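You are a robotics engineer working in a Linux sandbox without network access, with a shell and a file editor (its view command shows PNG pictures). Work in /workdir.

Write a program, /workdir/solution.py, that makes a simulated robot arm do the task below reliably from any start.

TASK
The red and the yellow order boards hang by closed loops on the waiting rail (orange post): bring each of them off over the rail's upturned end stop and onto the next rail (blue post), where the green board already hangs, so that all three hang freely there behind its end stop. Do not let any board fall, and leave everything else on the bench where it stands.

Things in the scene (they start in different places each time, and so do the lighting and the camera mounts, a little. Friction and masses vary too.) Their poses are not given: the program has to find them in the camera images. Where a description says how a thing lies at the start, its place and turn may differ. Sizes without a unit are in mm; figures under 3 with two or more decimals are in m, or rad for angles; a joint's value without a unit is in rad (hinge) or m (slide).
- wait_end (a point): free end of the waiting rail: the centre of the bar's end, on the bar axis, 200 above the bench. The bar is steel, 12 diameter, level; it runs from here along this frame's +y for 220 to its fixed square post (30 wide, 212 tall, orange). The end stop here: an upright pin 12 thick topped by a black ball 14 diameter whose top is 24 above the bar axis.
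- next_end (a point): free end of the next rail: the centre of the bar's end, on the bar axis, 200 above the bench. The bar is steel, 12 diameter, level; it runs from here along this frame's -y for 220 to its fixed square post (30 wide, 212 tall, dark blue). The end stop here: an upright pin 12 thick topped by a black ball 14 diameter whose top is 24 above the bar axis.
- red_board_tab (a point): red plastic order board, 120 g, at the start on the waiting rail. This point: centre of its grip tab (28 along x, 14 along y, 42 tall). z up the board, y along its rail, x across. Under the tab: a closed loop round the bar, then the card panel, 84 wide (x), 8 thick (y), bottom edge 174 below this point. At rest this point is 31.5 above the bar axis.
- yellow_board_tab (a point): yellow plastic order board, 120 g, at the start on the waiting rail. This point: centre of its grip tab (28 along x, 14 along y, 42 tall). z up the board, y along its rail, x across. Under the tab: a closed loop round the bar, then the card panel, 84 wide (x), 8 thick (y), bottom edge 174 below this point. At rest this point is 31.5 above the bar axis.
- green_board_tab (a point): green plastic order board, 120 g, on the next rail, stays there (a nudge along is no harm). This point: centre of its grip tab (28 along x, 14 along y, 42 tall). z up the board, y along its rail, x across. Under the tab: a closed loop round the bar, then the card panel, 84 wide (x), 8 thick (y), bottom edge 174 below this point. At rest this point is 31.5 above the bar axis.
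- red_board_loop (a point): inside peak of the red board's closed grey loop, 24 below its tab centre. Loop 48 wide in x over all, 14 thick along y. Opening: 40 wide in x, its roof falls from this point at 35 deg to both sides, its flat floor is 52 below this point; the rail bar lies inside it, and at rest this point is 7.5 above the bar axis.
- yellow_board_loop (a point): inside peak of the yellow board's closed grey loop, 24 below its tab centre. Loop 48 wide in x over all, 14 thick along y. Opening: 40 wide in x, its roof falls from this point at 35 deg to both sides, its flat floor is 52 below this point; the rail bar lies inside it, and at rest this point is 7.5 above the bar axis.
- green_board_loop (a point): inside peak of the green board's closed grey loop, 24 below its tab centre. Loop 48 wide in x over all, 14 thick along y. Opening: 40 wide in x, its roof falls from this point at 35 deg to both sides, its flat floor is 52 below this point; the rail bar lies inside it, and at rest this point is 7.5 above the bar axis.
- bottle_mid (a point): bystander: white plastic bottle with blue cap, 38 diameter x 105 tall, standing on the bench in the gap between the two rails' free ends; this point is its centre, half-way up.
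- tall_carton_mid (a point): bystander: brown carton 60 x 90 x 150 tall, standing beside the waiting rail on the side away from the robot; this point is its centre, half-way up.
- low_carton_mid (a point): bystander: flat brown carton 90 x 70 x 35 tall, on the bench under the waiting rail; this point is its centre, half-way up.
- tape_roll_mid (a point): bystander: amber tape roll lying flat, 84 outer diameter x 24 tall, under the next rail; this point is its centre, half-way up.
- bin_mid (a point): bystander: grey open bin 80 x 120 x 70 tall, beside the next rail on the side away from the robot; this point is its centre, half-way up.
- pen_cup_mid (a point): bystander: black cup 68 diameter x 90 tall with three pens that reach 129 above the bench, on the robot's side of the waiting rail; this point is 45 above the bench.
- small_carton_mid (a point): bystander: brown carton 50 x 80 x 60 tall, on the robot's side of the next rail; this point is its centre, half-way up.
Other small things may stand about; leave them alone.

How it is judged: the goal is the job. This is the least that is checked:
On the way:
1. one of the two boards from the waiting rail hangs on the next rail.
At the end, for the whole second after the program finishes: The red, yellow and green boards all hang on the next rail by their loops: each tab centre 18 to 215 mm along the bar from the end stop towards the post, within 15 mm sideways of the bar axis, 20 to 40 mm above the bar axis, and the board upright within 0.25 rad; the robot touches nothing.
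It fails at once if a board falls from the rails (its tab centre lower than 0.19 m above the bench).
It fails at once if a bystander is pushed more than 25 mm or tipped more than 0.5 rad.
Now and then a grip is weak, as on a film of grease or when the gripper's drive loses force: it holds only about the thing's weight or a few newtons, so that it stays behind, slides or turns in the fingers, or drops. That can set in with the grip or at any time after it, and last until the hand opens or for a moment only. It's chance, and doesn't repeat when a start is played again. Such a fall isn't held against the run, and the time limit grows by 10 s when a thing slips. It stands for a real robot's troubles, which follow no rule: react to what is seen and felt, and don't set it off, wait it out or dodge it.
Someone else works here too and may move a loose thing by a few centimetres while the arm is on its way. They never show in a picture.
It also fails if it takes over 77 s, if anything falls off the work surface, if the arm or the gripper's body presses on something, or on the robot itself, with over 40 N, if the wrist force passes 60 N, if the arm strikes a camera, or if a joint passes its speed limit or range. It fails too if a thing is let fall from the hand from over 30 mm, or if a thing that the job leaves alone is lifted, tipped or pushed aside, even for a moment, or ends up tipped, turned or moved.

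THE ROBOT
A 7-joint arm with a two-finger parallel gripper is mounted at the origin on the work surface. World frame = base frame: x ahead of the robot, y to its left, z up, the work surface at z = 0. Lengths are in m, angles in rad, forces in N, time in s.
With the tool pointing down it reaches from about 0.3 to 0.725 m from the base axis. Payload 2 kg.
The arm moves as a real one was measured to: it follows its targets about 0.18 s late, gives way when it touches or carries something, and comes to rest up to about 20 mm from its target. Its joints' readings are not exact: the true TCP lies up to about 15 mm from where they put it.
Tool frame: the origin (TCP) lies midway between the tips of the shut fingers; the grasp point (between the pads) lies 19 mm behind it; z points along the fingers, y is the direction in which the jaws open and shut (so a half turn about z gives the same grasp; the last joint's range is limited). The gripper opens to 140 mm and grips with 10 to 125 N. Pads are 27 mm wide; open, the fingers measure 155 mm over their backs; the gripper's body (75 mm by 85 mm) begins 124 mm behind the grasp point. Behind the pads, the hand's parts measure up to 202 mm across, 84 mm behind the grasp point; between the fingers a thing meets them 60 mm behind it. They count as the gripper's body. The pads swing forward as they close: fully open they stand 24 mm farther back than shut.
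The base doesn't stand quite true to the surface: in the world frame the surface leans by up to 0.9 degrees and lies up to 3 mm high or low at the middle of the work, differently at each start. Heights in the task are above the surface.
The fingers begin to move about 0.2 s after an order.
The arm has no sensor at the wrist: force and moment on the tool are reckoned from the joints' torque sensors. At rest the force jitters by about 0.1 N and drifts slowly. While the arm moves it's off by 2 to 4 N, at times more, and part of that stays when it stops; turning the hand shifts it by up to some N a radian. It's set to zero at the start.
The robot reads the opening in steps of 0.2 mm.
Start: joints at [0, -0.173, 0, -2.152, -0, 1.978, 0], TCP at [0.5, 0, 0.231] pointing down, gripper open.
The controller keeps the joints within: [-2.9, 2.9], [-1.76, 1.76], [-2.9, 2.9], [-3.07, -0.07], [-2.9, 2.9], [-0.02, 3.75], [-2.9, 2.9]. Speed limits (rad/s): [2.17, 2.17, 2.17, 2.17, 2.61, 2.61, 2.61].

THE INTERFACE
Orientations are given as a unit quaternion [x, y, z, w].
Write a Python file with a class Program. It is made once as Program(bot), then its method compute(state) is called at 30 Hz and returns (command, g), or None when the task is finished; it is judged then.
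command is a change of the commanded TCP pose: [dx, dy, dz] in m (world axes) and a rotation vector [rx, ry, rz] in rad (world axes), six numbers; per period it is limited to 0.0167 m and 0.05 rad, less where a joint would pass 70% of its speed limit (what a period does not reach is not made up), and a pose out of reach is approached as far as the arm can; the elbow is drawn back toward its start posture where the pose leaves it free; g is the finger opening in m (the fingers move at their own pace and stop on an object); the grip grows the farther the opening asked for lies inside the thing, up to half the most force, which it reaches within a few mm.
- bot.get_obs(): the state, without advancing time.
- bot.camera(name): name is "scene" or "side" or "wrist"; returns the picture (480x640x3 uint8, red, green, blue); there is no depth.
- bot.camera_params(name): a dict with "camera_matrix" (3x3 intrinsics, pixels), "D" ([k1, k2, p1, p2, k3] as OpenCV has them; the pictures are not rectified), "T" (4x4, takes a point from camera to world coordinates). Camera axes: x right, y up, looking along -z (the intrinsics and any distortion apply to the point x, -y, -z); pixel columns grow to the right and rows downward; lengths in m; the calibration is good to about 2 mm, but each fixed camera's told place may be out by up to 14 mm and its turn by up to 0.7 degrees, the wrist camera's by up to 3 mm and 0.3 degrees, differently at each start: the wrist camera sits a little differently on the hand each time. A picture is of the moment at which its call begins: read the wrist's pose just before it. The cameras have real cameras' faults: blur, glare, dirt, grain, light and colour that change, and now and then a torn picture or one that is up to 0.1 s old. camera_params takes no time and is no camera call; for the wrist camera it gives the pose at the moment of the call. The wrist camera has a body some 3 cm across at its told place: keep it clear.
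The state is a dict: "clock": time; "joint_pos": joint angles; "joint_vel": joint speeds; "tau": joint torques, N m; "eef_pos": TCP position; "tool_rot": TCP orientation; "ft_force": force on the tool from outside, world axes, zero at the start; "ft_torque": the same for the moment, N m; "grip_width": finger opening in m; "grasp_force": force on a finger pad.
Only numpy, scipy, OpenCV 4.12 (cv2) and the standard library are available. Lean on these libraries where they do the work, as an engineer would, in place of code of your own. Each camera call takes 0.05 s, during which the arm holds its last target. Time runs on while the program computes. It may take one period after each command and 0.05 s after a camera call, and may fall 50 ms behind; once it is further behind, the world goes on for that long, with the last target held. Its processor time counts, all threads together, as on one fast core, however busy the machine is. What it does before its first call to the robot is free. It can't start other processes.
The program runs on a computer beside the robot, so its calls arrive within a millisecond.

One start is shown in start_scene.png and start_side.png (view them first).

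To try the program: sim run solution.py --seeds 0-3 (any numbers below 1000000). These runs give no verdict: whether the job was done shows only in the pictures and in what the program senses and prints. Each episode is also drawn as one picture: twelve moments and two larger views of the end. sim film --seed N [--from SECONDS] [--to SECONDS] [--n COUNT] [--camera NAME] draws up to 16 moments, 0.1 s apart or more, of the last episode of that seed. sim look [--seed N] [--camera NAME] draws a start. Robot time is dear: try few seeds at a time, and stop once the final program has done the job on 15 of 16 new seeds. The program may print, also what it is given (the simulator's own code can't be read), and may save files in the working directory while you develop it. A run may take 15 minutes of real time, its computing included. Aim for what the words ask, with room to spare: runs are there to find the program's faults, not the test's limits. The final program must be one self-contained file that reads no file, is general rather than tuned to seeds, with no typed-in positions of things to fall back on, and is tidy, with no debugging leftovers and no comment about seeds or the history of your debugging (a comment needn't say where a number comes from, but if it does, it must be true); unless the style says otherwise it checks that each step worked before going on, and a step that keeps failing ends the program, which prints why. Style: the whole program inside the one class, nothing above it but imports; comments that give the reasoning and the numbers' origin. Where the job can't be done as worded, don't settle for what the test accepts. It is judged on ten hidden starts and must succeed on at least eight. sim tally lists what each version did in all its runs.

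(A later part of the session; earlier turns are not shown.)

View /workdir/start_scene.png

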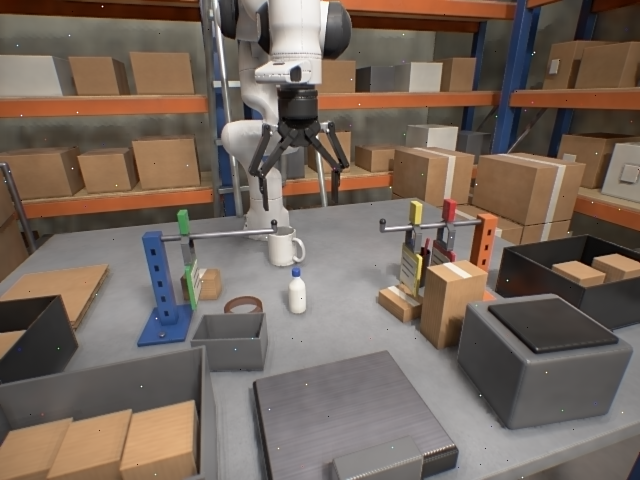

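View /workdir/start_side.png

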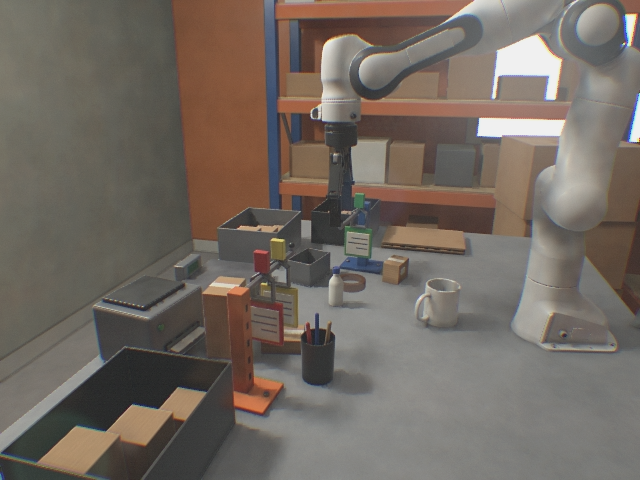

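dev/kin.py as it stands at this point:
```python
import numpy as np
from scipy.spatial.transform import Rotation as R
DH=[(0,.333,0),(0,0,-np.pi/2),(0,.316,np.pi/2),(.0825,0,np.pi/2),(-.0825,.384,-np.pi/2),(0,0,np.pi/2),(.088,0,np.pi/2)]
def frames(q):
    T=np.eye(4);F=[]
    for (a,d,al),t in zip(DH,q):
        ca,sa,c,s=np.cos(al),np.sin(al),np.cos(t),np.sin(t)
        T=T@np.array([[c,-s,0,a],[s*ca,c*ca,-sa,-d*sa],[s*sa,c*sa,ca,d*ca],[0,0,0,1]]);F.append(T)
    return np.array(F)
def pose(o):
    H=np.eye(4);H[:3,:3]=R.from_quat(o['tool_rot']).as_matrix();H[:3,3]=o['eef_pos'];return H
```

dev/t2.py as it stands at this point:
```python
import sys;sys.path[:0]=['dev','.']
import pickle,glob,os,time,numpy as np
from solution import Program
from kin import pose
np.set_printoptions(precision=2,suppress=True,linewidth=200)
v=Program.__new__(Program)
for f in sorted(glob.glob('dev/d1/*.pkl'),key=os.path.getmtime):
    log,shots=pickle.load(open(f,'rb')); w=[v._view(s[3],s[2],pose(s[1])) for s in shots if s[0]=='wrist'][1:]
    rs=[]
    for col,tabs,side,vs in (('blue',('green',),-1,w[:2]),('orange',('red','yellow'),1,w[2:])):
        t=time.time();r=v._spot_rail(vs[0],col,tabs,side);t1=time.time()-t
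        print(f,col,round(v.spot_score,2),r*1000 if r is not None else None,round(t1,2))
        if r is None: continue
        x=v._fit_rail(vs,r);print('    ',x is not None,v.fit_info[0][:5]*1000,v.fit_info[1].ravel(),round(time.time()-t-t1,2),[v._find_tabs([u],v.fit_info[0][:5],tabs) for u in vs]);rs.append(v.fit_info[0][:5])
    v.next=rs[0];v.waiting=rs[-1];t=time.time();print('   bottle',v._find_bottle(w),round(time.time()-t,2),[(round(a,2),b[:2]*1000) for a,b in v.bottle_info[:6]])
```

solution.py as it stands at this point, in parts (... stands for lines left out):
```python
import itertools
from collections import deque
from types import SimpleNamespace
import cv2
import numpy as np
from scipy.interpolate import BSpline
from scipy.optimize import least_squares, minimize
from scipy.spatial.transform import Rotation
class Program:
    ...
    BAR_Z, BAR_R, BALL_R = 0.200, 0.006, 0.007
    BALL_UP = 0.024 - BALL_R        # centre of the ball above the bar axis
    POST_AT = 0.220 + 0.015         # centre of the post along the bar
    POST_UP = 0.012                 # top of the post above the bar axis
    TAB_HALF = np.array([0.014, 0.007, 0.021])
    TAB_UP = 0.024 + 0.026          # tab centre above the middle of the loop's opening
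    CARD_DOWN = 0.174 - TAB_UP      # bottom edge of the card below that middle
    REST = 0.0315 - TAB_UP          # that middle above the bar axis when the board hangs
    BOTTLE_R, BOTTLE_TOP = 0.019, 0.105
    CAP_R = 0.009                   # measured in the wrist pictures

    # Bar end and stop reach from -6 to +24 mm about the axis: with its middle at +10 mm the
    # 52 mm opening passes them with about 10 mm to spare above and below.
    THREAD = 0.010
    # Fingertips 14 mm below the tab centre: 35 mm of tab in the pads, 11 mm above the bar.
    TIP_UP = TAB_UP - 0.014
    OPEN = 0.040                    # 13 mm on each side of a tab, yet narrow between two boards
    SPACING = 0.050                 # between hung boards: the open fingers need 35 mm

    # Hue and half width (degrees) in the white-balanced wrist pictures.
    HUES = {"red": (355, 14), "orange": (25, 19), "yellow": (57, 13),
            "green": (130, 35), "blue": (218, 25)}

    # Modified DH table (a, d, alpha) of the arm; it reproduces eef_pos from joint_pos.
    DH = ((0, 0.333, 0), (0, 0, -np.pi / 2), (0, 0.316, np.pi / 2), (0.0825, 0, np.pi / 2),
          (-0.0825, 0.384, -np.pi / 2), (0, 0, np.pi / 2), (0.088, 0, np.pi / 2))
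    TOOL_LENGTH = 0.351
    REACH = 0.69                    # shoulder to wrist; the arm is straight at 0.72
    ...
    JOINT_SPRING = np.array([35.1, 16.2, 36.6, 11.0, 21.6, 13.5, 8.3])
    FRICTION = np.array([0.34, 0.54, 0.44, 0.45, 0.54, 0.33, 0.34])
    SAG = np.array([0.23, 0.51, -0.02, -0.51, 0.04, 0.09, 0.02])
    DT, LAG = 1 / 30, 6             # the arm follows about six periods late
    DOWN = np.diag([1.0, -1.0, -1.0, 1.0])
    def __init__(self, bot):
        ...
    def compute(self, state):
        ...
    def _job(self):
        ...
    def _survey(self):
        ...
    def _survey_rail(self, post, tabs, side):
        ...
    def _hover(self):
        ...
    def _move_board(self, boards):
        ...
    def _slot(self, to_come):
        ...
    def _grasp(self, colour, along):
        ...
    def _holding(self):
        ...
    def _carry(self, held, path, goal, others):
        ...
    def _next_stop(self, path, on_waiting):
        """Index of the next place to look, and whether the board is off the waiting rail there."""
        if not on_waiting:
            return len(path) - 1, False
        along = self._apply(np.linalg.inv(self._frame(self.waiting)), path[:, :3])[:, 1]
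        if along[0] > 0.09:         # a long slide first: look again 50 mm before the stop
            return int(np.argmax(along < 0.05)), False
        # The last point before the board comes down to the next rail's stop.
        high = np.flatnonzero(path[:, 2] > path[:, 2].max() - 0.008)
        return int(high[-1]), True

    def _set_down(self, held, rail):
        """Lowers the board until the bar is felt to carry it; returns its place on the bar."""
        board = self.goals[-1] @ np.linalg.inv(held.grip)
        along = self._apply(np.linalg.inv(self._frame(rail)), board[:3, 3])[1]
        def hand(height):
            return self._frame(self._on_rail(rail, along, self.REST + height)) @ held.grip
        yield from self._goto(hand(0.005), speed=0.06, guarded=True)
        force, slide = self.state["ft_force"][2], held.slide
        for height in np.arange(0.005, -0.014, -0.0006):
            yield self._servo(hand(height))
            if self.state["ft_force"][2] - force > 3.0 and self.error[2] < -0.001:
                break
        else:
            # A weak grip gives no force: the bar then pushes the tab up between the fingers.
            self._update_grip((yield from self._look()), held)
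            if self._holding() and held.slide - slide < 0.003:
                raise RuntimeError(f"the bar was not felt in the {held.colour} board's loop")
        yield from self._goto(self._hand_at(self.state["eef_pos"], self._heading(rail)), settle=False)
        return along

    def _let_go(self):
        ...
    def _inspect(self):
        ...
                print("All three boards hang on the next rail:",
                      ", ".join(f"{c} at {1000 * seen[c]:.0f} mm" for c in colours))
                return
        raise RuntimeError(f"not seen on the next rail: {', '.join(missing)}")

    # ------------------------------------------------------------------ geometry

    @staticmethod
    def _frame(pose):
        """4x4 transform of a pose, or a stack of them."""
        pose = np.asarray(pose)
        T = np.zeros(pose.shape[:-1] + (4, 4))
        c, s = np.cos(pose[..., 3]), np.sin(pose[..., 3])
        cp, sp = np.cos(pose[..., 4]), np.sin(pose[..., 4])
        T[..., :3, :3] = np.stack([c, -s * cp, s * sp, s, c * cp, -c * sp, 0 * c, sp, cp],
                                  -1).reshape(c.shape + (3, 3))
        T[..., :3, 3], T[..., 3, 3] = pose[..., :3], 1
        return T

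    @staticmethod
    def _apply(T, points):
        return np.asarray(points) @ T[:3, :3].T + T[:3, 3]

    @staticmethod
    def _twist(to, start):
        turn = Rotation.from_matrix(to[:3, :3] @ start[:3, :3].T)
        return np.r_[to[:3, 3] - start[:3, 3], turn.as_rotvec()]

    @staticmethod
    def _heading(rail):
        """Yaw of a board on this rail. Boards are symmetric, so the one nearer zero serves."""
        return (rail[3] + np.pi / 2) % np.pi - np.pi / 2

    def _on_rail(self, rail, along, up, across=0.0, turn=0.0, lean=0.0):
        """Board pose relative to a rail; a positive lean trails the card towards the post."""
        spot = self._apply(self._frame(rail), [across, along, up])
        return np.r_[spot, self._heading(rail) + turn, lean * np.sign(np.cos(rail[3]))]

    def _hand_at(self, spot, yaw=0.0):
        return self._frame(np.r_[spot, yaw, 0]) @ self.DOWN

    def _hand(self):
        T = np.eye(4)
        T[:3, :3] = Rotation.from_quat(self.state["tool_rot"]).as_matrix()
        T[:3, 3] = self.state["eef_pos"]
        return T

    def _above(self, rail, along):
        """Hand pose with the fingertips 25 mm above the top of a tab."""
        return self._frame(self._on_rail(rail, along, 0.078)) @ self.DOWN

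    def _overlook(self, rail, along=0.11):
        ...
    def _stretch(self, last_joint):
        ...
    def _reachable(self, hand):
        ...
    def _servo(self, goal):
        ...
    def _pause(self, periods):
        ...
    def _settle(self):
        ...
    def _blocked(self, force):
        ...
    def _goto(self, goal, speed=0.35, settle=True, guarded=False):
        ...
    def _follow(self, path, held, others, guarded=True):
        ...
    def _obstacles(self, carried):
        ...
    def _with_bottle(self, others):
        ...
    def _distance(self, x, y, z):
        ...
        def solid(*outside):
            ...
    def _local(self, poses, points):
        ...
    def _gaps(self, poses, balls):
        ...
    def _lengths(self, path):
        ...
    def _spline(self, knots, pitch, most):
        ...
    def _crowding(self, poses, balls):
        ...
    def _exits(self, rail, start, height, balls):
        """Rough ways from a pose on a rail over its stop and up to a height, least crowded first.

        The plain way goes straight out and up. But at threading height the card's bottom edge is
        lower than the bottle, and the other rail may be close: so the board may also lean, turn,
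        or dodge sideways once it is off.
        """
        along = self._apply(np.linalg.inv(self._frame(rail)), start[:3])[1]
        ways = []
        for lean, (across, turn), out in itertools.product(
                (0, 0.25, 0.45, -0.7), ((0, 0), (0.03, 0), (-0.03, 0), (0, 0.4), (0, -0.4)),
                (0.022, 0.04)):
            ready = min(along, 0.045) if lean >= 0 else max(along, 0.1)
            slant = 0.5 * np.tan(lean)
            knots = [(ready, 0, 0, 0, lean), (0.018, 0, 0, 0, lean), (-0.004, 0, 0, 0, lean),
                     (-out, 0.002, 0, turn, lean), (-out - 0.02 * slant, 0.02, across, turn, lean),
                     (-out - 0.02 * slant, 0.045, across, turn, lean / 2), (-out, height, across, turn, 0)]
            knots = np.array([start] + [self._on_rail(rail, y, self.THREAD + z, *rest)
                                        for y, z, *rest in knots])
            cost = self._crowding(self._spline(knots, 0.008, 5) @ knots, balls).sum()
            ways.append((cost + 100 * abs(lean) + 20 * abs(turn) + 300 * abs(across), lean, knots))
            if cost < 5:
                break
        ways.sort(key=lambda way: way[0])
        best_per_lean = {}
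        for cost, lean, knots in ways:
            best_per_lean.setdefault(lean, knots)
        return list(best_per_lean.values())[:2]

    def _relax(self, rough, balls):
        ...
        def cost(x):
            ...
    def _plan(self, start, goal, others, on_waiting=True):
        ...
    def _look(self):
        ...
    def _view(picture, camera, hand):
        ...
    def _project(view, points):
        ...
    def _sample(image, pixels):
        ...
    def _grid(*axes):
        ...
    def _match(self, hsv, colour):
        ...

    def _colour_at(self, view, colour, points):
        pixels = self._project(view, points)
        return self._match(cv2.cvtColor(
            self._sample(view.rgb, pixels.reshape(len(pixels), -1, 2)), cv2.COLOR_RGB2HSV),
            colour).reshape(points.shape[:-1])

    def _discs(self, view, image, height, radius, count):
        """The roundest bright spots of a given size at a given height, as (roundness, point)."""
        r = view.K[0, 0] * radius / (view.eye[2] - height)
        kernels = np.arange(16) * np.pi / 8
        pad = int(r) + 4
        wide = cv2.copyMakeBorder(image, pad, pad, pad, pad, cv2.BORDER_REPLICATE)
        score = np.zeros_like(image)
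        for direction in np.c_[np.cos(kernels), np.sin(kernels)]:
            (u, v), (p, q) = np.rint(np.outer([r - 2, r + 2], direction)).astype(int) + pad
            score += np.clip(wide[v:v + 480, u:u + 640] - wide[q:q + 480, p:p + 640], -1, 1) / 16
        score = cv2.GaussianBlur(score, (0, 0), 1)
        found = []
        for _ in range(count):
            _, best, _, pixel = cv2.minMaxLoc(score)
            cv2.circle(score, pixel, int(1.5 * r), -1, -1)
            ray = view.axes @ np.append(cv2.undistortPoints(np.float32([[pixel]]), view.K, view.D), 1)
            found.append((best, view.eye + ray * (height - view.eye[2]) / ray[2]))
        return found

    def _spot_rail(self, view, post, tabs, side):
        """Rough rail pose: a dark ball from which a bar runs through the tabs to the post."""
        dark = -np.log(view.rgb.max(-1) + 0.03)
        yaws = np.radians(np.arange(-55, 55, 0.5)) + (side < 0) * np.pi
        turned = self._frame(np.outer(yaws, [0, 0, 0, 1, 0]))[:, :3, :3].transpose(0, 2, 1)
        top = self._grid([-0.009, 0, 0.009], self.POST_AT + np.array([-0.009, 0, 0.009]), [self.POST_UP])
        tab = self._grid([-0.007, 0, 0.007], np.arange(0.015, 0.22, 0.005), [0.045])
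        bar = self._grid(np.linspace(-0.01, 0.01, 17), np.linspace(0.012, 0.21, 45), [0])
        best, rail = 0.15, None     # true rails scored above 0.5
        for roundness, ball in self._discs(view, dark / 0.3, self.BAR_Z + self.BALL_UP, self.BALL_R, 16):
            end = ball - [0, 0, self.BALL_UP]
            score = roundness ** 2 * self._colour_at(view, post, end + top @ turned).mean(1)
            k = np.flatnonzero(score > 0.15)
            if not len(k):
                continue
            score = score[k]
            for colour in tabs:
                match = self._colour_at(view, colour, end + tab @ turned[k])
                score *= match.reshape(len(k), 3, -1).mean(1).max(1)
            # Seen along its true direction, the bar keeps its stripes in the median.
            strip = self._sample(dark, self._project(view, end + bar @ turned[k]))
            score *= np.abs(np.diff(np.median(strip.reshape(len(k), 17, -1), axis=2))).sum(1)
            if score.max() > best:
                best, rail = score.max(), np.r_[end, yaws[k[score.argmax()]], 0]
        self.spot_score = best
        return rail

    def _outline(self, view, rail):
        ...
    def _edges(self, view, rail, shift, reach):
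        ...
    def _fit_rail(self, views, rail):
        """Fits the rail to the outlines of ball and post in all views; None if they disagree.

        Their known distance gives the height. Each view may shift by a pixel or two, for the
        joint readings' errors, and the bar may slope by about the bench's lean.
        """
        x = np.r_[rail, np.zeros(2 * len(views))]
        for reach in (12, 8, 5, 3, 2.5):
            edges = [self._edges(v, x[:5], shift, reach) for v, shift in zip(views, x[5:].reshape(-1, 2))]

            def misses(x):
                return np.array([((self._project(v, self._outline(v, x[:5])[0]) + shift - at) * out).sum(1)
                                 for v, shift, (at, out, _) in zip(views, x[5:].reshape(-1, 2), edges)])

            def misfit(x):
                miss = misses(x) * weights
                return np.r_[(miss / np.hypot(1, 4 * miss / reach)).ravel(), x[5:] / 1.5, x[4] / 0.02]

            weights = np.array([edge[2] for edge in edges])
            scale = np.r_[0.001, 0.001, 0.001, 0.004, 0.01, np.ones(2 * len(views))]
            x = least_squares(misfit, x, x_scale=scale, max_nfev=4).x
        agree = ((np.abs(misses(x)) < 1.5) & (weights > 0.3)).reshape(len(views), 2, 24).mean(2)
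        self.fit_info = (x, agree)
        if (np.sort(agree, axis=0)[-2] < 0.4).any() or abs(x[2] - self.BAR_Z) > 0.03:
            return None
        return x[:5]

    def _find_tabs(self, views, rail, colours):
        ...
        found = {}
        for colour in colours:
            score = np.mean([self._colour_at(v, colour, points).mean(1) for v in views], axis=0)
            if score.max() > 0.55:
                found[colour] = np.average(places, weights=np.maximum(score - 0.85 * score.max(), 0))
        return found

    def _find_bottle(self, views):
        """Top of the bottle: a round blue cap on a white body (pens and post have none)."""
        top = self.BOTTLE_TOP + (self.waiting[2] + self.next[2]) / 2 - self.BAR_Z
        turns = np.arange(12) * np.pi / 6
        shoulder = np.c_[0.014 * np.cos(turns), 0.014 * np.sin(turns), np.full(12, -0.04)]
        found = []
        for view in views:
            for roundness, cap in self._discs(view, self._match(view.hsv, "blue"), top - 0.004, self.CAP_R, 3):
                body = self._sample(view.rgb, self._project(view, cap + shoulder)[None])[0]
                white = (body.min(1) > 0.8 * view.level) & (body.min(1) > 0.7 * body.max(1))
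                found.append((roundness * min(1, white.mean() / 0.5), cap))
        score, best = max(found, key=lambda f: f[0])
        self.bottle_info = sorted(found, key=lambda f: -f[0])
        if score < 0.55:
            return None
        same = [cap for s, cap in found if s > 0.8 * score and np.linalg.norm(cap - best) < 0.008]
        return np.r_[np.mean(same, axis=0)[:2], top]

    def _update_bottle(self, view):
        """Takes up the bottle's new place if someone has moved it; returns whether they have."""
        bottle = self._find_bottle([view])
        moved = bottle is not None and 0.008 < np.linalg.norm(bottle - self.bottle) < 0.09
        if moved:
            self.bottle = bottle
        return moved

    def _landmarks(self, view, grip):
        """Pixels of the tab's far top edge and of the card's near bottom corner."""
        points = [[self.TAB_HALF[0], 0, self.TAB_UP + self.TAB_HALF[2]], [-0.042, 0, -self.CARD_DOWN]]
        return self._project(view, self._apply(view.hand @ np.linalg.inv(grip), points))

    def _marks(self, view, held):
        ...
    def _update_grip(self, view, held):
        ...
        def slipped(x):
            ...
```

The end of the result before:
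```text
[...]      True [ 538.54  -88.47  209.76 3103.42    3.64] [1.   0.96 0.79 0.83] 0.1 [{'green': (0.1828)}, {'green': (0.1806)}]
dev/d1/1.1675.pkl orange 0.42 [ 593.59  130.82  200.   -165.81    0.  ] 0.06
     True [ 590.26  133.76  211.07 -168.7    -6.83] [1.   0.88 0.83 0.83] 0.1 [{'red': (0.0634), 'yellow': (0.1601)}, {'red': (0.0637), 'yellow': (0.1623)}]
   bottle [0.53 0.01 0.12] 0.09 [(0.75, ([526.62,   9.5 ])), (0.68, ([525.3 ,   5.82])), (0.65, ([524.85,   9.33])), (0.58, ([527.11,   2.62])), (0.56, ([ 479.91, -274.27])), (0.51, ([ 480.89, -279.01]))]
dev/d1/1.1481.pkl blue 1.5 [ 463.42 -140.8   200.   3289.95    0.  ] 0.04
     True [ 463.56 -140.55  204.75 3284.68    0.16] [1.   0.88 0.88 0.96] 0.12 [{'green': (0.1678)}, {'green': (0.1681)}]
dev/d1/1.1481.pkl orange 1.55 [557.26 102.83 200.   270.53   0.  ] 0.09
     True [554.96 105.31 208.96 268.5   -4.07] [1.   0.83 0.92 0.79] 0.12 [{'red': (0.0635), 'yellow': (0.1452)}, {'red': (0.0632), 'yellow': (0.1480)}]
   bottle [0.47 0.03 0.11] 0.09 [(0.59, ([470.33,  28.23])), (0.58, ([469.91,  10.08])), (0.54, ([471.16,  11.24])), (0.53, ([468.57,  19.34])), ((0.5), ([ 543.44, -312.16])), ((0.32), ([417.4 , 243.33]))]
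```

```bash
cd /workdir && cat > dev/t3.py <<'E'
import sys;sys.path[:0]=['dev','.']
import pickle,glob,os,time,numpy as np,cv2
from solution import Program
from kin import pose
v=Program.__new__(Program)
B=[(495,-12),(467,-75),(619,-14),(604,-33),(544,-33),(477,39),(526,7),(468,19)]
rows=[]
for f,b in zip(sorted(glob.glob('dev/d1/*.pkl'),key=os.path.getmtime),B):
    log,shots=pickle.load(open(f,'rb')); w=[v._view(s[3],s[2],pose(s[1])) for s in shots if s[0]=='wrist'][1:]
    r=v._spot_rail(w[2],'orange',('red','yellow'),1);v._fit_rail(w[2:],r);r=v.fit_info[0][:5];t=v._find_tabs(w[2:],r,('red',))
    def crop(vi,P,h=25):
        c=v._project(vi,np.array(P,float));k=70/h;M=np.array([[k,0,70-k*c[0]],[0,k,70-k*c[1]]])
        return cv2.warpAffine((vi.rgb[...,::-1]*255).clip(0,255).astype(np.uint8),M,(140,140)),vi.hsv[int(np.clip(c[1],0,479)),int(np.clip(c[0],0,639))].round(2)
    row=[crop(vi,[b[0]/1e3,b[1]/1e3,.108]) for vi in w]
    for s in (.066,.157): row+=[crop(vi,v._apply(v._frame(r),[0,s,.05]),40) for vi in w[2:]]
    print(*[x[1] for x in row]);rows.append(np.hstack([x[0] for x in row]))
cv2.imwrite('dev/a.png',np.vstack(rows))
E
python3 dev/t3.py
```

View /workdir/dev/a.png

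```text
[221.96   0.59   0.76] [222.75   0.56   0.75] [223.24   0.55   0.7 ] [223.35   0.59   0.68] [12.04  0.32  0.6 ] [1.52 0.63 0.74] [55.87  0.53  0.83] [50.64  0.53  0.63]
[225.58   0.46   0.74] [225.98   0.5    0.78] [225.96   0.55   0.65] [220.64   0.34   0.8 ] [52.52  0.48  0.88] [67.18  0.19  0.95] [359.29   0.5    0.81] [357.32   0.41   0.86]
[224.92   0.43   0.66] [227.53   0.31   0.74] [223.82   0.56   0.62] [223.59   0.54   0.64] [42.65  0.43  0.62] [45.94  0.55  0.87] [1.13 0.6  0.73] [1.03 0.62 0.76]
[215.63   0.44   1.02] [216.7    0.42   1.02] [2.3498e+02 5.0000e-02 4.3000e-01] [2.1993e+02 2.0000e-02 8.9000e-01] [60.94  0.26  0.99] [61.62  0.3   0.99] [23.47  0.03  0.63] [4.   0.3  0.83]
[224.75   0.56   0.68] [223.95   0.55   0.66] [223.43   0.52   0.9 ] [222.79   0.56   0.88] [0.39 0.61 0.78] [1.05 0.62 0.74] [52.45  0.49  0.98] [52.45  0.49  0.98]
[227.08   0.46   0.77] [227.76   0.32   0.83] [224.34   0.57   0.58] [224.31   0.52   0.55] [2.6802e+02 6.0000e-02 2.8000e-01] [2.5151e+02 6.0000e-02 2.6000e-01] [359.46   0.53   0.51] [3.5433e+02 2.2000e-01 2.6000e-01]
[224.98   0.54   0.83] [226.3    0.51   0.86] [225.51   0.43   0.62] [225.53   0.52   0.6 ] [356.07   0.42   0.93] [359.21   0.59   0.89] [51.38  0.46  0.95] [52.23  0.48  0.93]
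[222.44   0.58   0.75] [222.68   0.58   0.74] [223.43   0.6    0.71] [223.94   0.57   0.74] [1.47 0.61 0.84] [1.36 0.6  0.85] [5.55e+01 4.00e-02 7.90e-01] [7.19e+01 1.00e-02 7.10e-01]
```

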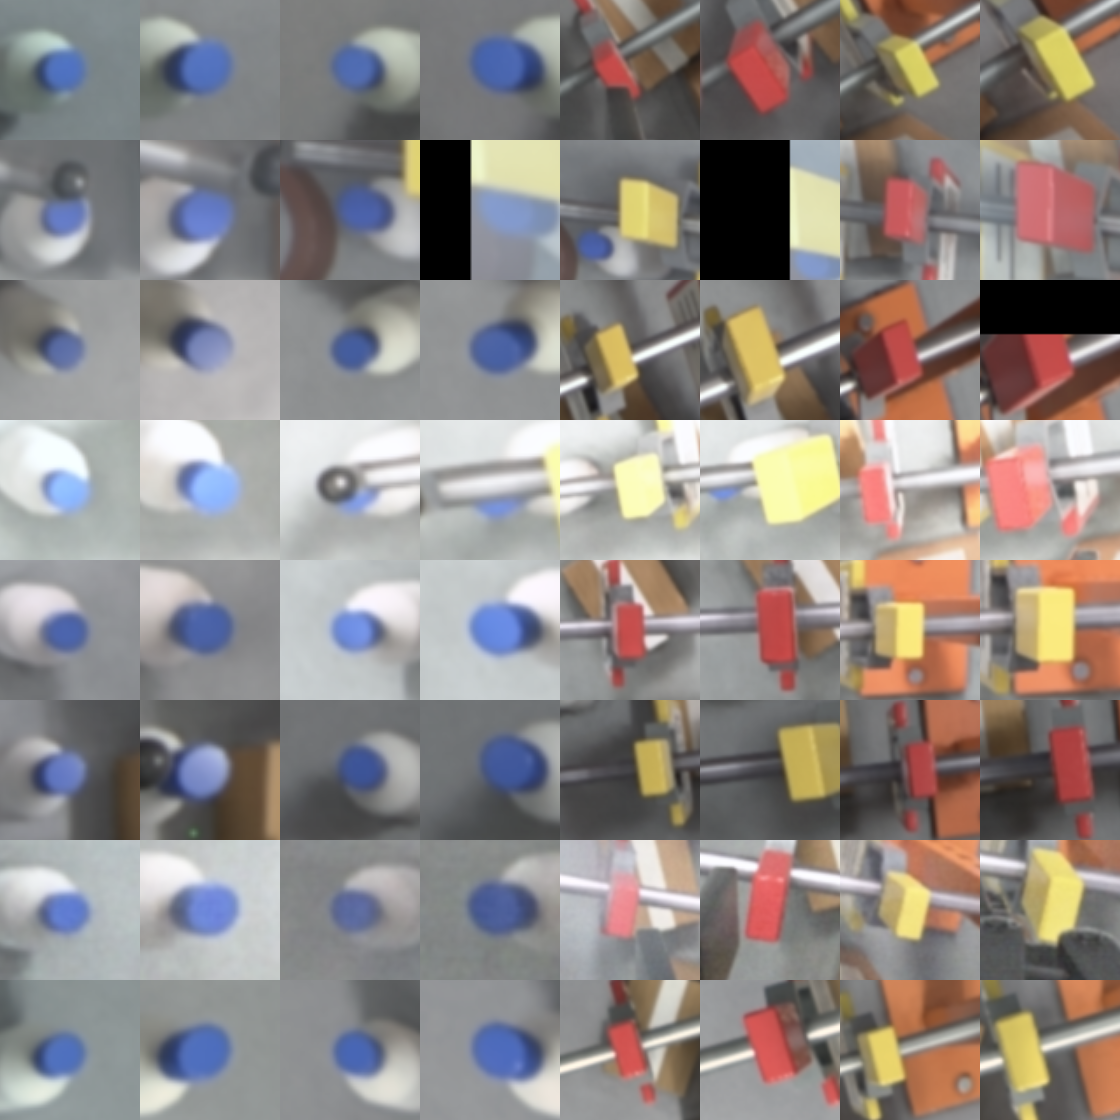

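```bash
cd /workdir && python3 - <<'E'
s=open('solution.py').read()
s=s.replace('CAP_R = 0.009 ','CAP_R = 0.011 ').replace('"yellow": (57, 13)','"yellow": (55, 17)').replace('[-2] < 0.4)','[-2] < 0.3)')
a=s.index('    def _find_bottle');b=s.index('    def _update_bottle')
s=s[:a]+'''    def _find_bottle(self, views):
        """Top of the bottle: a blue spot of the cap's size with nothing blue round it."""
        top = self.BOTTLE_TOP + (self.waiting[2] + self.next[2]) / 2 - self.BAR_Z
        middle = top - 0.007        # the cap is about 14 mm tall
        found = []
        for view in views:
            r = view.K[0, 0] * self.CAP_R / (view.eye[2] - middle)
            radii = np.hypot(*np.mgrid[-26:27, -26:27]) / r
            disc, ring = radii < 1, (radii > 1.45) & (radii < 1.85)
            blue = self._match(view.hsv, "blue") * np.clip((view.hsv[..., 1] - 0.2) / 0.1, 0, 1)
            score = cv2.filter2D(blue, -1, np.float32(disc / disc.sum() - 2.5 * ring / ring.sum()),
                                 borderType=cv2.BORDER_REPLICATE)
            for best, pixel in self._peaks(score, 3, 2 * r):
                cap = self._at_height(view, pixel, middle)
                # The blue pen and the blue post stand well along the rails, not in the gap.
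                if all(self._along(rail, cap) < 0.06 or abs(self._across(rail, cap)) > 0.16
                       for rail in (self.waiting, self.next)):
                    found.append((best, cap))
        score, best = max(found, key=lambda f: f[0], default=(0, None))
        self.bottle_info = sorted(found, key=lambda f: -f[0])
        if score < 0.7:             # a cap partly hidden by a bar would be placed wrongly
            return None
        same = [cap for s, cap in found if s > 0.85 * score and np.linalg.norm(cap - best) < 0.008]
        return np.r_[np.mean(same, axis=0)[:2], top]

'''+s[b:]
a=s.index('    def _discs');b=s.index('    def _spot_rail')
s=s[:a]+'''    @staticmethod
    def _at_height(view, pixel, height):
        ray = view.axes @ np.append(cv2.undistortPoints(np.float32([[pixel]]), view.K, view.D), 1)
        return view.eye + ray * (height - view.eye[2]) / ray[2]

    @staticmethod
    def _peaks(score, count, apart):
        score = cv2.GaussianBlur(score, (0, 0), 1)
        for _ in range(count):
            _, best, _, pixel = cv2.minMaxLoc(score)
            cv2.circle(score, pixel, int(apart), -1, -1)
            yield best, pixel

    def _balls(self, view, dark):
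        """The 16 roundest dark spots of an end stop's size, as (roundness, centre)."""
        height = self.BAR_Z + self.BALL_UP
        r = view.K[0, 0] * self.BALL_R / (view.eye[2] - height)
        pad = int(r) + 4
        wide = cv2.copyMakeBorder(dark, pad, pad, pad, pad, cv2.BORDER_REPLICATE)
        score = np.zeros_like(dark)
        for turn in np.arange(16) * np.pi / 8:
            (u, v), (p, q) = np.rint(np.outer([r - 2, r + 2], [np.cos(turn), np.sin(turn)])).astype(int) + pad
            # Each direction's vote is capped, so that a strong corner cannot pass for a disc.
            score += np.clip((wide[v:v + 480, u:u + 640] - wide[q:q + 480, p:p + 640]) / 0.3, -1, 1) / 16
        return [(best, self._at_height(view, pixel, height)) for best, pixel in self._peaks(score, 16, 1.5 * r)]

'''+s[b:]
s=s.replace('self._discs(view, dark / 0.3, self.BAR_Z + self.BALL_UP, self.BALL_R, 16)','self._balls(view, dark)')
s=s.replace('''    def _on_rail(''','''    def _along(self, rail, points):
        return (points - rail[:3]) @ self._frame(rail)[:3, 1]

    def _across(self, rail, points):
        return (points - rail[:3]) @ self._frame(rail)[:3, 0]

    def _on_rail(''',1)
s=s.replace('self._apply(np.linalg.inv(self._frame(self.waiting)), path[:, :3])[:, 1]','self._along(self.waiting, path[:, :3])')
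s=s.replace('self._apply(np.linalg.inv(self._frame(rail)), board[:3, 3])[1]','self._along(rail, board[:3, 3])')
s=s.replace('self._apply(np.linalg.inv(self._frame(rail)), start[:3])[1]','self._along(rail, start[:3])')
open('solution.py','w').write(s)
E
export OMP_NUM_THREADS=1; python3 dev/t2.py | sed 's/array//g;s/np.float64//g;s/\(\.[0-9]\{4\}\)[0-9]*/\1/g' | grep -v pkl
cat > dev/t4.py <<'E'
import sys;sys.path[:0]=['dev','.']
import time,numpy as np
from solution import Program
from multiprocessing import Pool
np.set_printoptions(precision=2,suppress=True,linewidth=200)
real=[((542,-140,3.077),(639,153,.533),(495,-12)),((466,-93,2.893),(452,-49,-.115),(467,-75)),((535,1,2.931),(580,8,.123),(604,-33)),((482,-42,2.888),(537,57,.115),(477,39))]
def layout(k):
    if k<len(real): N,W,B=real[k]
    else:
        g=np.random.default_rng(k);v=Program.__new__(Program)
        while 1:
            N=(g.uniform(400,580),g.uniform(-170,10),np.pi+g.uniform(-.3,.3));W=(g.uniform(440,640),g.uniform(-60,190),g.uniform(-.25,.55));B=(g.uniform(450,630),g.uniform(-85,50))
            pts=lambda r,s,x=0:np.array(r[:2])+np.outer(s,[-np.sin(r[2]),np.cos(r[2])])+x*np.array([np.cos(r[2]),np.sin(r[2])])
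            s=np.arange(0,220,4);dm=lambda a,b:np.linalg.norm(a[:,None]-b,axis=2).min()
            if dm(pts(N,s),pts(W,s))<42:continue
            if dm(np.vstack([pts(W,[55,65,75,100],x) for x in(-40,0,40)]),np.array([B]))<50 or dm(pts(N,[85,160]),np.array([B]))<70:continue
            if dm(np.vstack([pts(W,[65,155],x) for x in(-40,0,40)]),pts(N,s))<30:continue
            if min(dm(pts(N,[0,-20]),np.array([B])),dm(pts(W,[0,-20]),np.array([B])))<60 or dm(pts(N,s),pts(W,s))<80: break
    return N,W,B
def one(k):
    N,W,B=layout(k);v=Program.__new__(Program);f=lambda r:np.r_[r[0]/1e3,r[1]/1e3,.2,r[2],0]
    v.next,v.waiting,v.bottle=f(N),f(W),np.r_[B,105]/1e3;out=[]
    b=np.r_[B,0]/1e3
    txt='%2d N in W(%4.0f,%4.0f) B in W(%4.0f,%4.0f) in N(%4.0f,%4.0f)'%(k,*[1e3*g(r,p) for r,p in((v.waiting,v.next[:3]),(v.waiting,b),(v.next,b)) for g in(v._across,v._along)])
    for v.tabs,v.hung,c,slot in(({'r':.065,'y':.155},{'g':.175},'r',.12),({'y':.155},{'g':.175,'r':.12},'y',.06)):
        o=v._obstacles(c);t=time.process_time()
        try:p=v._plan(v._on_rail(v.waiting,v.tabs[c],.01),v._on_rail(v.next,slot,.01),o)
        except RuntimeError: txt+=' | FAIL %.1fs'%(time.process_time()-t);out.append((-1,-1));continue
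        t=time.process_time()-t;g=v._gaps(p,v._with_bottle(o))*1e3;out.append((g[:,:-13].min(),g[:,-13:].min()))
        txt+=' | rail %4.1f bottle %5.1f lean %5.2f %5.2f z %.2f len %.2f %.1fs'%(*out[-1],p[:,4].min(),p[:,4].max(),p[:,2].max(),v._lengths(p).sum(),t)
    return txt,np.min(out,0)
if __name__=='__main__':
    with Pool(4) as p: R=p.map(one,range(60))
    for r in R:print(r[0])
    m=np.array([r[1] for r in R]);print('good',((m[:,0]>5)&(m[:,1]>10)).mean(),'ok',((m[:,0]>2)&(m[:,1]>5)).mean(),'fail',(m[:,0]<0).mean())
E
python3 dev/t4.py
```

```text
     True [ 542.21 -139.97  208.06 3076.5     0.26] [1.   0.96 0.92 0.75] 0.13 [{'green': (0.1769)}, {'green': (0.1757)}]
     False [639.   153.73 202.84 533.42  -0.99] [1.   0.92 0.08 0.5 ] 0.12 [{'red': (0.0562), 'yellow': (0.1595)}, {'red': (0.0588), 'yellow': (0.1632)}]
   bottle [ 0.49 -0.01  0.11] 0.11 [(0.96, ([492.85,  -9.2 ])), (0.92, ([494.35, -13.03])), (0.91, ([494.64, -14.75])), (0.89, ([494.09, -11.16])), (0.01, ([816.71, 277.98]))]
     True [ 466.22  -93.23  203.13 2893.22   -1.09] [0.88 0.75 0.58 0.33] 0.14 [{'green': (0.1738)}, {}]
     False [ 452.38  -47.78  204.48 -114.43  -13.83] [0.75 0.67 0.   0.75] 0.12 [{'red': (0.1508), 'yellow': (0.0686)}, {'red': (0.1519)}]
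   bottle [ 0.47 -0.07  0.11] 0.11 [(0.92, ([465.43, -72.08])), (0.86, ([468.69, -75.37])), (0.68, ([468.64, -76.2 ])), (0.64, ([467.24, -71.28])), (0.13, ([ 917.7 , -234.42])), (0.03, ([772.  ,  48.46]))]
     False [481.9  190.53 193.45 368.1    5.52] [1.   0.67 1.   0.  ] 0.1 [{'red': (0.1530), 'yellow': (0.0599)}, {'red': (0.1525), 'yellow': (0.0613)}]
   bottle [ 0.62 -0.02  0.1 ] 0.11 [(0.87, ([622.19, -18.41])), (0.79, ([621.58, -17.96])), (0.66, ([620.95, -12.89])), (0.62, ([620.6, -10.5])), (0.02, ([ 361.4 , -359.59])), (0.01, ([686.6 ,  90.68]))]
     True [ 535.03    0.66  205.78 2931.07    7.46] [0.83 0.83 0.75 0.62] 0.1 [{'green': (0.1748)}, {'green': (0.1699)}]
     True [578.78  12.89 212.74 122.99  -5.74] [0.96 0.46 1.   0.38] 0.1 [{'red': (0.1364), 'yellow': (0.1360)}, {'red': (0.1406), 'yellow': (0.0703)}]
   bottle [ 0.6  -0.03  0.11] 0.11 [(0.78, ([603.44, -33.47])), (0.71, ([604.73, -34.75])), (0.2, ([609.05, -31.55])), (0.0, ([768.6 ,  47.28]))]
     True [ 463.96  -57.14  206.63 2956.     -6.73] [0.96 0.83 0.62 0.58] 0.13 [{'green': (0.1797)}, {'green': (0.1780)}]
     True [532.29 143.66 205.7   40.74 -15.34] [1. 1. 1. 1.] 0.15 [{'red': (0.0673), 'yellow': (0.1567)}, {'red': (0.0674), 'yellow': (0.1602)}]
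   bottle [ 0.54 -0.03  0.11] 0.12 [(0.9, ([543.32, -31.05])), (0.82, ([543.04, -34.13])), (0.8, ([544.01, -31.87])), (0.75, ([544.95, -33.9 ])), (0.0, ([981.63, 453.73])), (0.0, ([742.85, 232.33]))]
     True [ 482.05  -41.72  201.28 2887.76   -3.58] [1.   0.79 0.75 0.62] 0.08 [{'green': (0.1686)}, {'green': (0.1669)}]
     True [537.36  57.45 205.37 115.77   1.88] [1.   0.92 1.   0.54] 0.12 [{'red': (0.1640), 'yellow': (0.0753)}, {'red': (0.1643), 'yellow': (0.0773)}]
   bottle [0.48 0.04 0.11] 0.12 [(0.96, ([474.62,  43.38])), (0.88, ([475.34,  41.3 ])), (0.87, ([477.75,  37.19])), (0.84, ([477.95,  37.11])), (0.01, ([ 871.46, -249.7 ]))]
     True [ 538.54  -88.47  209.76 3103.42    3.64] [1.   0.96 0.79 0.83] 0.14 [{'green': (0.1828)}, {'green': (0.1806)}]
     True [ 590.26  133.76  211.07 -168.7    -6.83] [1.   0.88 0.83 0.83] 0.13 [{'red': (0.0634), 'yellow': (0.1584)}, {'red': (0.0637), 'yellow': (0.1615)}]
   bottle [0.53 0.01 0.12] 0.12 [(0.87, ([525.03,  10.8 ])), (0.84, ([525.47,   6.33])), (0.81, ([527.21,   4.79])), (0.72, ([526.75,   8.54])), (0.05, ([ 909.5, -151.4]))]
     True [ 463.56 -140.55  204.75 3284.68    0.16] [1.   0.88 0.88 0.96] 0.12 [{'green': (0.1678)}, {'green': (0.1681)}]
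     True [554.96 105.31 208.96 268.5   -4.07] [1.   0.83 0.92 0.79] 0.11 [{'red': (0.0635), 'yellow': (0.1451)}, {'red': (0.0632), 'yellow': (0.1480)}]
   bottle [0.47 0.02 0.11] 0.12 [(0.94, ([468.25,  22.23])), (0.94, ([468.76,  16.32])), (0.91, ([469.77,  15.75])), (0.87, ([469.55,  20.77])), (0.03, ([839.28, 313.46])), (0.01, ([ 709.77, -102.37]))]
 0 N in W(-232,-203) B in W(-208, -69) in N(  55,-125) | rail  8.1 bottle  60.1 lean -0.00  0.00 z 0.28 len 0.63 0.1s | rail  8.1 bottle  60.1 lean -0.00  0.00 z 0.28 len 0.66 0.1s
 1 N in W(  19, -42) B in W(  18, -24) in N(   3, -18) | rail  4.4 bottle  17.2 lean -0.51  0.36 z 0.28 len 0.57 0.4s | rail  4.4 bottle  17.1 lean -0.51  0.36 z 0.37 len 0.75 0.4s
 2 N in W( -46,  -1) B in W(  19, -44) in N( -75,  19) | rail  6.2 bottle  16.9 lean -0.00  0.26 z 0.37 len 0.70 0.2s | rail  6.3 bottle  17.1 lean  0.00  0.26 z 0.37 len 0.71 0.2s
 3 N in W( -66, -92) B in W( -62, -11) in N(  25, -77) | rail  5.9 bottle  17.3 lean  0.00  0.29 z 0.28 len 0.50 0.4s | rail  5.9 bottle  17.3 lean -0.24  0.29 z 0.28 len 0.53 0.4s
 4 N in W( 105,-175) B in W( 130,-160) in N( -28,  -9) | rail  3.6 bottle  17.7 lean -0.52  0.25 z 0.28 len 0.61 0.4s | rail  3.6 bottle  17.5 lean -0.52  0.00 z 0.28 len 0.64 0.4s
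 5 N in W( -58, -56) B in W( -83, -57) in N(  20,  15) | FAIL 0.3s | rail  2.2 bottle  17.2 lean -0.70  0.24 z 0.28 len 0.61 0.4s
 6 N in W( -81, -40) B in W( -59, -11) in N( -11, -34) | rail  5.7 bottle  17.1 lean -0.31  0.28 z 0.28 len 0.51 0.3s | rail  5.6 bottle  17.4 lean -0.31  0.28 z 0.28 len 0.54 0.3s
 7 N in W(  38, -94) B in W(  43, -19) in N(  12, -75) | rail  5.6 bottle  17.5 lean -0.00  0.31 z 0.28 len 0.49 0.4s | rail  5.6 bottle  17.4 lean -0.00  0.31 z 0.28 len 0.51 0.4s
 8 N in W(  96, -90) B in W( 108, -94) in N( -11,   6) | rail  3.2 bottle  17.4 lean -0.67  0.01 z 0.28 len 0.58 0.4s | rail  3.7 bottle  17.3 lean -0.68  0.01 z 0.28 len 0.63 0.6s
 9 N in W( -57, -11) B in W( 191,   3) in N(-221,-114) | rail  8.1 bottle 130.3 lean -0.00  0.00 z 0.37 len 0.67 0.2s | rail  8.1 bottle 130.3 lean -0.00  0.00 z 0.37 len 0.70 0.2s
10 N in W(-104,-110) B in W(-101, -47) in N(  23, -58) | rail  8.2 bottle  17.7 lean -0.01  0.01 z 0.28 len 0.49 0.2s | rail  8.2 bottle  17.7 lean -0.02  0.01 z 0.28 len 0.52 0.2s
11 N in W( -47, -40) B in W(  -6, -47) in N( -40, -10) | rail  4.8 bottle  17.4 lean -0.44  0.43 z 0.37 len 0.76 0.5s | rail  4.7 bottle  17.4 lean -0.43  0.27 z 0.37 len 0.73 0.6s
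12 N in W(-199, -58) B in W( -19, -39) in N(-181,  11) | rail  6.3 bottle  17.5 lean -0.00  0.27 z 0.28 len 0.60 0.2s | rail  6.4 bottle  17.5 lean -0.00  0.27 z 0.28 len 0.62 0.2s
13 N in W(-114, -40) B in W( -69, -32) in N( -46,   6) | rail  4.3 bottle  17.5 lean -0.53  0.25 z 0.28 len 0.65 0.5s | rail  4.1 bottle  17.6 lean -0.53  0.04 z 0.28 len 0.63 0.5s
14 N in W( -26,-170) B in W(  26,-134) in N( -45, -44) | rail  8.2 bottle  17.7 lean -0.06  0.01 z 0.28 len 0.50 0.3s | rail  6.1 bottle  22.6 lean -0.25  0.00 z 0.28 len 0.56 0.2s
15 N in W(  89, -95) B in W( 145,-103) in N( -56,  10) | rail  3.9 bottle  17.4 lean -0.49  0.24 z 0.28 len 0.57 0.5s | rail  4.0 bottle  17.4 lean -0.49  0.00 z 0.28 len 0.59 0.3s
16 N in W( -27, -36) B in W(  79, -16) in N( -94, -54) | rail  8.0 bottle  18.9 lean -0.02  0.02 z 0.28 len 0.45 0.2s | rail  7.9 bottle  19.0 lean -0.02  0.02 z 0.28 len 0.48 0.2s
17 N in W(  31,-137) B in W(  14,   3) in N(  20,-139) | rail  3.2 bottle  17.2 lean -0.02  0.63 z 0.37 len 0.73 0.3s | rail  3.3 bottle  17.0 lean -0.24  0.64 z 0.28 len 0.61 0.4s
18 N in W( -30,-237) B in W( -41, -51) in N(  59,-176) | rail  8.2 bottle  17.8 lean -0.01  0.02 z 0.28 len 0.55 0.2s | rail  8.3 bottle  17.8 lean -0.01  0.02 z 0.28 len 0.58 0.2s
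19 N in W( -80, -29) B in W(  39, -55) in N(-119,  27) | rail  8.2 bottle  18.2 lean -0.01  0.01 z 0.37 len 0.64 0.2s | rail  8.2 bottle  17.7 lean -0.01  0.00 z 0.37 len 0.67 0.2s
20 N in W(  50, -97) B in W( -36,   2) in N(  56,-118) | rail  3.9 bottle  17.2 lean -0.24  0.54 z 0.28 len 0.56 0.5s | rail  4.1 bottle  17.6 lean  0.00  0.54 z 0.28 len 0.56 0.3s
21 N in W( -10,-179) B in W( -27,-179) in N(  15,   7) | rail  3.5 bottle  17.5 lean -0.67  0.00 z 0.28 len 0.59 0.4s | rail  3.7 bottle  17.0 lean -0.67  0.00 z 0.28 len 0.64 0.3s
22 N in W(-187,-108) B in W(  14, -40) in N( -94,-191) | rail  6.1 bottle  17.7 lean -0.24  0.26 z 0.28 len 0.60 0.3s | rail  6.2 bottle  17.8 lean -0.24  0.27 z 0.28 len 0.63 0.2s
23 N in W( -10,-169) B in W( -45,-154) in N(  37,  10) | rail  2.7 bottle  17.3 lean -0.58  0.24 z 0.28 len 0.60 0.4s | rail  2.8 bottle  17.4 lean -0.58  0.24 z 0.28 len 0.64 0.4s
24 N in W(-130,  -9) B in W(-112,  30) in N( -17, -39) | rail  6.2 bottle  17.9 lean -0.29  0.00 z 0.37 len 0.72 0.2s | rail  6.2 bottle  17.9 lean -0.29  0.24 z 0.37 len 0.77 0.3s
25 N in W(  -7, -63) B in W(  55, -37) in N( -61, -26) | rail  6.3 bottle  18.1 lean -0.25  0.24 z 0.28 len 0.51 0.2s | rail  6.3 bottle  18.2 lean -0.25  0.24 z 0.28 len 0.55 0.2s
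26 N in W(-142,-172) B in W(  -9,  -8) in N( -92,-191) | rail  4.1 bottle  17.5 lean -0.24  0.58 z 0.37 len 0.79 0.5s | rail  4.0 bottle  17.1 lean -0.24  0.58 z 0.37 len 0.81 0.4s
27 N in W( -19,-256) B in W( -35,-235) in N(  15, -21) | rail  3.7 bottle  17.8 lean -0.47  0.00 z 0.28 len 0.62 0.3s | rail  3.7 bottle  17.9 lean -0.47  0.00 z 0.28 len 0.67 0.4s
28 N in W(-189, -24) B in W(  28, -65) in N(-220, -18) | rail  8.2 bottle  17.7 lean -0.00  0.00 z 0.37 len 0.70 0.2s | rail  8.2 bottle  18.6 lean -0.01  0.01 z 0.37 len 0.73 0.2s
29 N in W( -70, -69) B in W(  28,   1) in N(-112, -44) | rail  4.0 bottle  17.3 lean -0.24  0.56 z 0.37 len 0.73 0.4s | rail  3.7 bottle  17.4 lean -0.24  0.56 z 0.28 len 0.60 0.3s
30 N in W(  59,-173) B in W(  53,-110) in N(  10, -62) | rail  8.2 bottle  17.7 lean -0.02  0.00 z 0.28 len 0.49 0.2s | rail  8.2 bottle  17.7 lean -0.02  0.00 z 0.28 len 0.52 0.2s
31 N in W( -41,-236) B in W( -95,-196) in N(  47, -47) | rail  8.2 bottle  17.8 lean -0.03  0.01 z 0.28 len 0.56 0.2s | rail  8.3 bottle  17.8 lean -0.03  0.01 z 0.28 len 0.59 0.3s
32 N in W(  89,-211) B in W( 105,-220) in N( -14,  13) | FAIL 0.3s | rail  2.2 bottle  17.3 lean -0.71  0.02 z 0.37 len 0.84 0.4s
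33 N in W(-135, -75) B in W( -79, -45) in N( -37, -51) | rail  8.1 bottle  17.7 lean -0.02  0.00 z 0.28 len 0.52 0.1s | rail  8.2 bottle  17.7 lean -0.02  0.00 z 0.28 len 0.55 0.1s
34 N in W(-185,  -6) B in W(  26, -37) in N(-198, -81) | rail  6.3 bottle  17.8 lean  0.00  0.28 z 0.37 len 0.76 0.2s | rail  6.2 bottle  17.6 lean  0.00  0.27 z 0.37 len 0.78 0.3s
35 N in W( -55,-130) B in W( -44, -69) in N( -37, -49) | rail  8.3 bottle  17.8 lean -0.05  0.01 z 0.28 len 0.50 0.2s | rail  8.2 bottle  17.7 lean -0.05  0.01 z 0.28 len 0.53 0.2s
36 N in W(-216,-205) B in W(-183,-151) in N( -10, -62) | rail  8.2 bottle  17.7 lean -0.02  0.00 z 0.28 len 0.61 0.2s | rail  8.2 bottle  17.8 lean -0.02  0.00 z 0.28 len 0.64 0.2s
37 N in W(-123,-171) B in W(   6, -60) in N(-160, -60) | rail  8.1 bottle  17.4 lean -0.01  0.05 z 0.28 len 0.54 0.2s | rail  8.2 bottle  17.7 lean -0.01  0.05 z 0.28 len 0.58 0.2s
38 N in W(-152, -95) B in W(  14, -74) in N(-167, -13) | rail  8.2 bottle  26.4 lean -0.01  0.00 z 0.28 len 0.52 0.2s | rail  8.2 bottle  26.2 lean -0.01  0.00 z 0.28 len 0.55 0.2s
39 N in W( -69,-142) B in W( -74,-120) in N(  17, -16) | rail  4.1 bottle  17.6 lean -0.49  0.24 z 0.28 len 0.56 0.4s | rail  3.7 bottle  17.7 lean -0.49  0.25 z 0.28 len 0.60 0.6s
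40 N in W(  -4,-177) B in W(   3,-173) in N(  -6,  -5) | rail  4.0 bottle  17.2 lean -0.62  0.24 z 0.37 len 0.74 0.4s | rail  3.9 bottle  17.4 lean -0.62  0.02 z 0.37 len 0.77 0.4s
41 N in W( -39,-183) B in W( -68,-154) in N(  35, -21) | rail  5.7 bottle  17.6 lean -0.33  0.00 z 0.28 len 0.54 0.4s | rail  5.8 bottle  17.4 lean -0.33  0.00 z 0.28 len 0.58 0.4s
42 N in W(  16,-152) B in W(  54,  -8) in N(  42,-143) | rail  4.3 bottle  17.6 lean -0.24  0.46 z 0.28 len 0.59 0.4s | rail  4.4 bottle  17.5 lean -0.24  0.46 z 0.28 len 0.61 0.4s
43 N in W(-140,-102) B in W( -90, -97) in N( -50,   9) | rail  3.8 bottle  17.4 lean -0.52  0.00 z 0.28 len 0.60 0.4s | rail  3.9 bottle  17.6 lean -0.52  0.24 z 0.28 len 0.67 0.5s
44 N in W( -18,-279) B in W(  -8,-263) in N(  -3, -19) | rail  3.6 bottle  17.4 lean -0.51  0.24 z 0.28 len 0.68 0.4s | rail  4.4 bottle  17.6 lean -0.51  0.24 z 0.28 len 0.72 0.5s
45 N in W(-144, -96) B in W( -35, -64) in N(-100, -55) | rail  8.1 bottle  17.2 lean -0.00  0.00 z 0.28 len 0.50 0.2s | rail  8.1 bottle  17.2 lean -0.00  0.00 z 0.28 len 0.53 0.1s
46 N in W( -75,  55) B in W(-104,  33) in N(  31,  20) | rail  3.4 bottle  14.4 lean -0.03  0.63 z 0.37 len 0.81 0.5s | rail  2.0 bottle  17.1 lean -0.68  0.23 z 0.37 len 0.85 0.4s
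47 N in W( -71,-200) B in W( -30,-191) in N( -35, -22) | rail  5.7 bottle  17.6 lean -0.31  0.00 z 0.28 len 0.57 0.5s | rail  5.8 bottle  17.7 lean -0.31  0.00 z 0.28 len 0.61 0.5s
48 N in W(  -3, -46) B in W( 148, -82) in N(-141,  66) | rail  8.3 bottle  80.4 lean -0.01  0.01 z 0.28 len 0.38 0.2s | rail  8.3 bottle  80.3 lean -0.01  0.01 z 0.28 len 0.41 0.2s
49 N in W( -57,-186) B in W(  37, -47) in N(-117,-120) | rail  6.4 bottle  20.0 lean -0.00  0.24 z 0.28 len 0.55 0.2s | rail  6.1 bottle  24.1 lean -0.00  0.25 z 0.28 len 0.56 0.2s
50 N in W( -58, -52) B in W(  11,-122) in N( -89,  44) | rail  8.1 bottle  28.2 lean -0.00  0.00 z 0.28 len 0.44 0.2s | rail  8.1 bottle  28.2 lean -0.00  0.00 z 0.28 len 0.47 0.2s
51 N in W(-166,-187) B in W(-109,-181) in N( -57,  -4) | rail  4.0 bottle  18.0 lean -0.46  0.24 z 0.28 len 0.67 0.5s | rail  4.4 bottle  17.3 lean -0.46  0.00 z 0.28 len 0.69 0.7s
52 N in W(-132,-157) B in W(-106,-140) in N( -23, -21) | rail  4.0 bottle  17.7 lean -0.46  0.24 z 0.28 len 0.62 0.4s | rail  5.6 bottle  17.4 lean -0.37  0.00 z 0.28 len 0.62 0.5s
53 N in W(  46,-138) B in W( -34, -63) in N( 103, -40) | rail  8.2 bottle  17.7 lean -0.00  0.01 z 0.28 len 0.47 0.2s | rail  8.2 bottle  17.7 lean -0.00  0.01 z 0.28 len 0.50 0.3s
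54 N in W(-119, -25) B in W(  11, -31) in N(-124, -41) | rail  5.9 bottle  17.2 lean -0.01  0.34 z 0.37 len 0.68 0.4s | rail  5.9 bottle  17.4 lean -0.01  0.35 z 0.37 len 0.70 0.5s
55 N in W(  33, -94) B in W(  78, -50) in N( -17, -60) | rail  8.2 bottle  17.5 lean -0.04  0.00 z 0.28 len 0.44 0.2s | rail  8.2 bottle  17.5 lean -0.05  0.01 z 0.28 len 0.47 0.2s
56 N in W( -60,-128) B in W( -16,-134) in N( -43,  -5) | rail  3.4 bottle  17.6 lean -0.50  0.25 z 0.28 len 0.57 0.3s | rail  3.7 bottle  17.6 lean -0.48  0.24 z 0.28 len 0.60 0.4s
57 N in W(  30,-121) B in W(  22, -23) in N( -24, -96) | rail  5.8 bottle  17.5 lean -0.00  0.37 z 0.28 len 0.49 0.5s | rail  6.1 bottle  17.4 lean -0.00  0.37 z 0.28 len 0.51 0.4s
58 N in W( -15,-181) B in W( -13,-187) in N(  -2,   6) | rail  3.6 bottle  17.2 lean -0.71  0.24 z 0.28 len 0.63 0.4s | rail  3.4 bottle  17.3 lean -0.71  0.24 z 0.37 len 0.81 0.5s
59 N in W(-156,  56) B in W(   7, -40) in N(-179,  61) | rail  6.1 bottle  18.2 lean -0.24  0.27 z 0.37 len 0.76 0.4s | rail  6.3 bottle  17.4 lean -0.24  0.26 z 0.37 len 0.79 0.5s
good 0.5833333333333334 ok 0.9666666666666667 fail 0.03333333333333333
```

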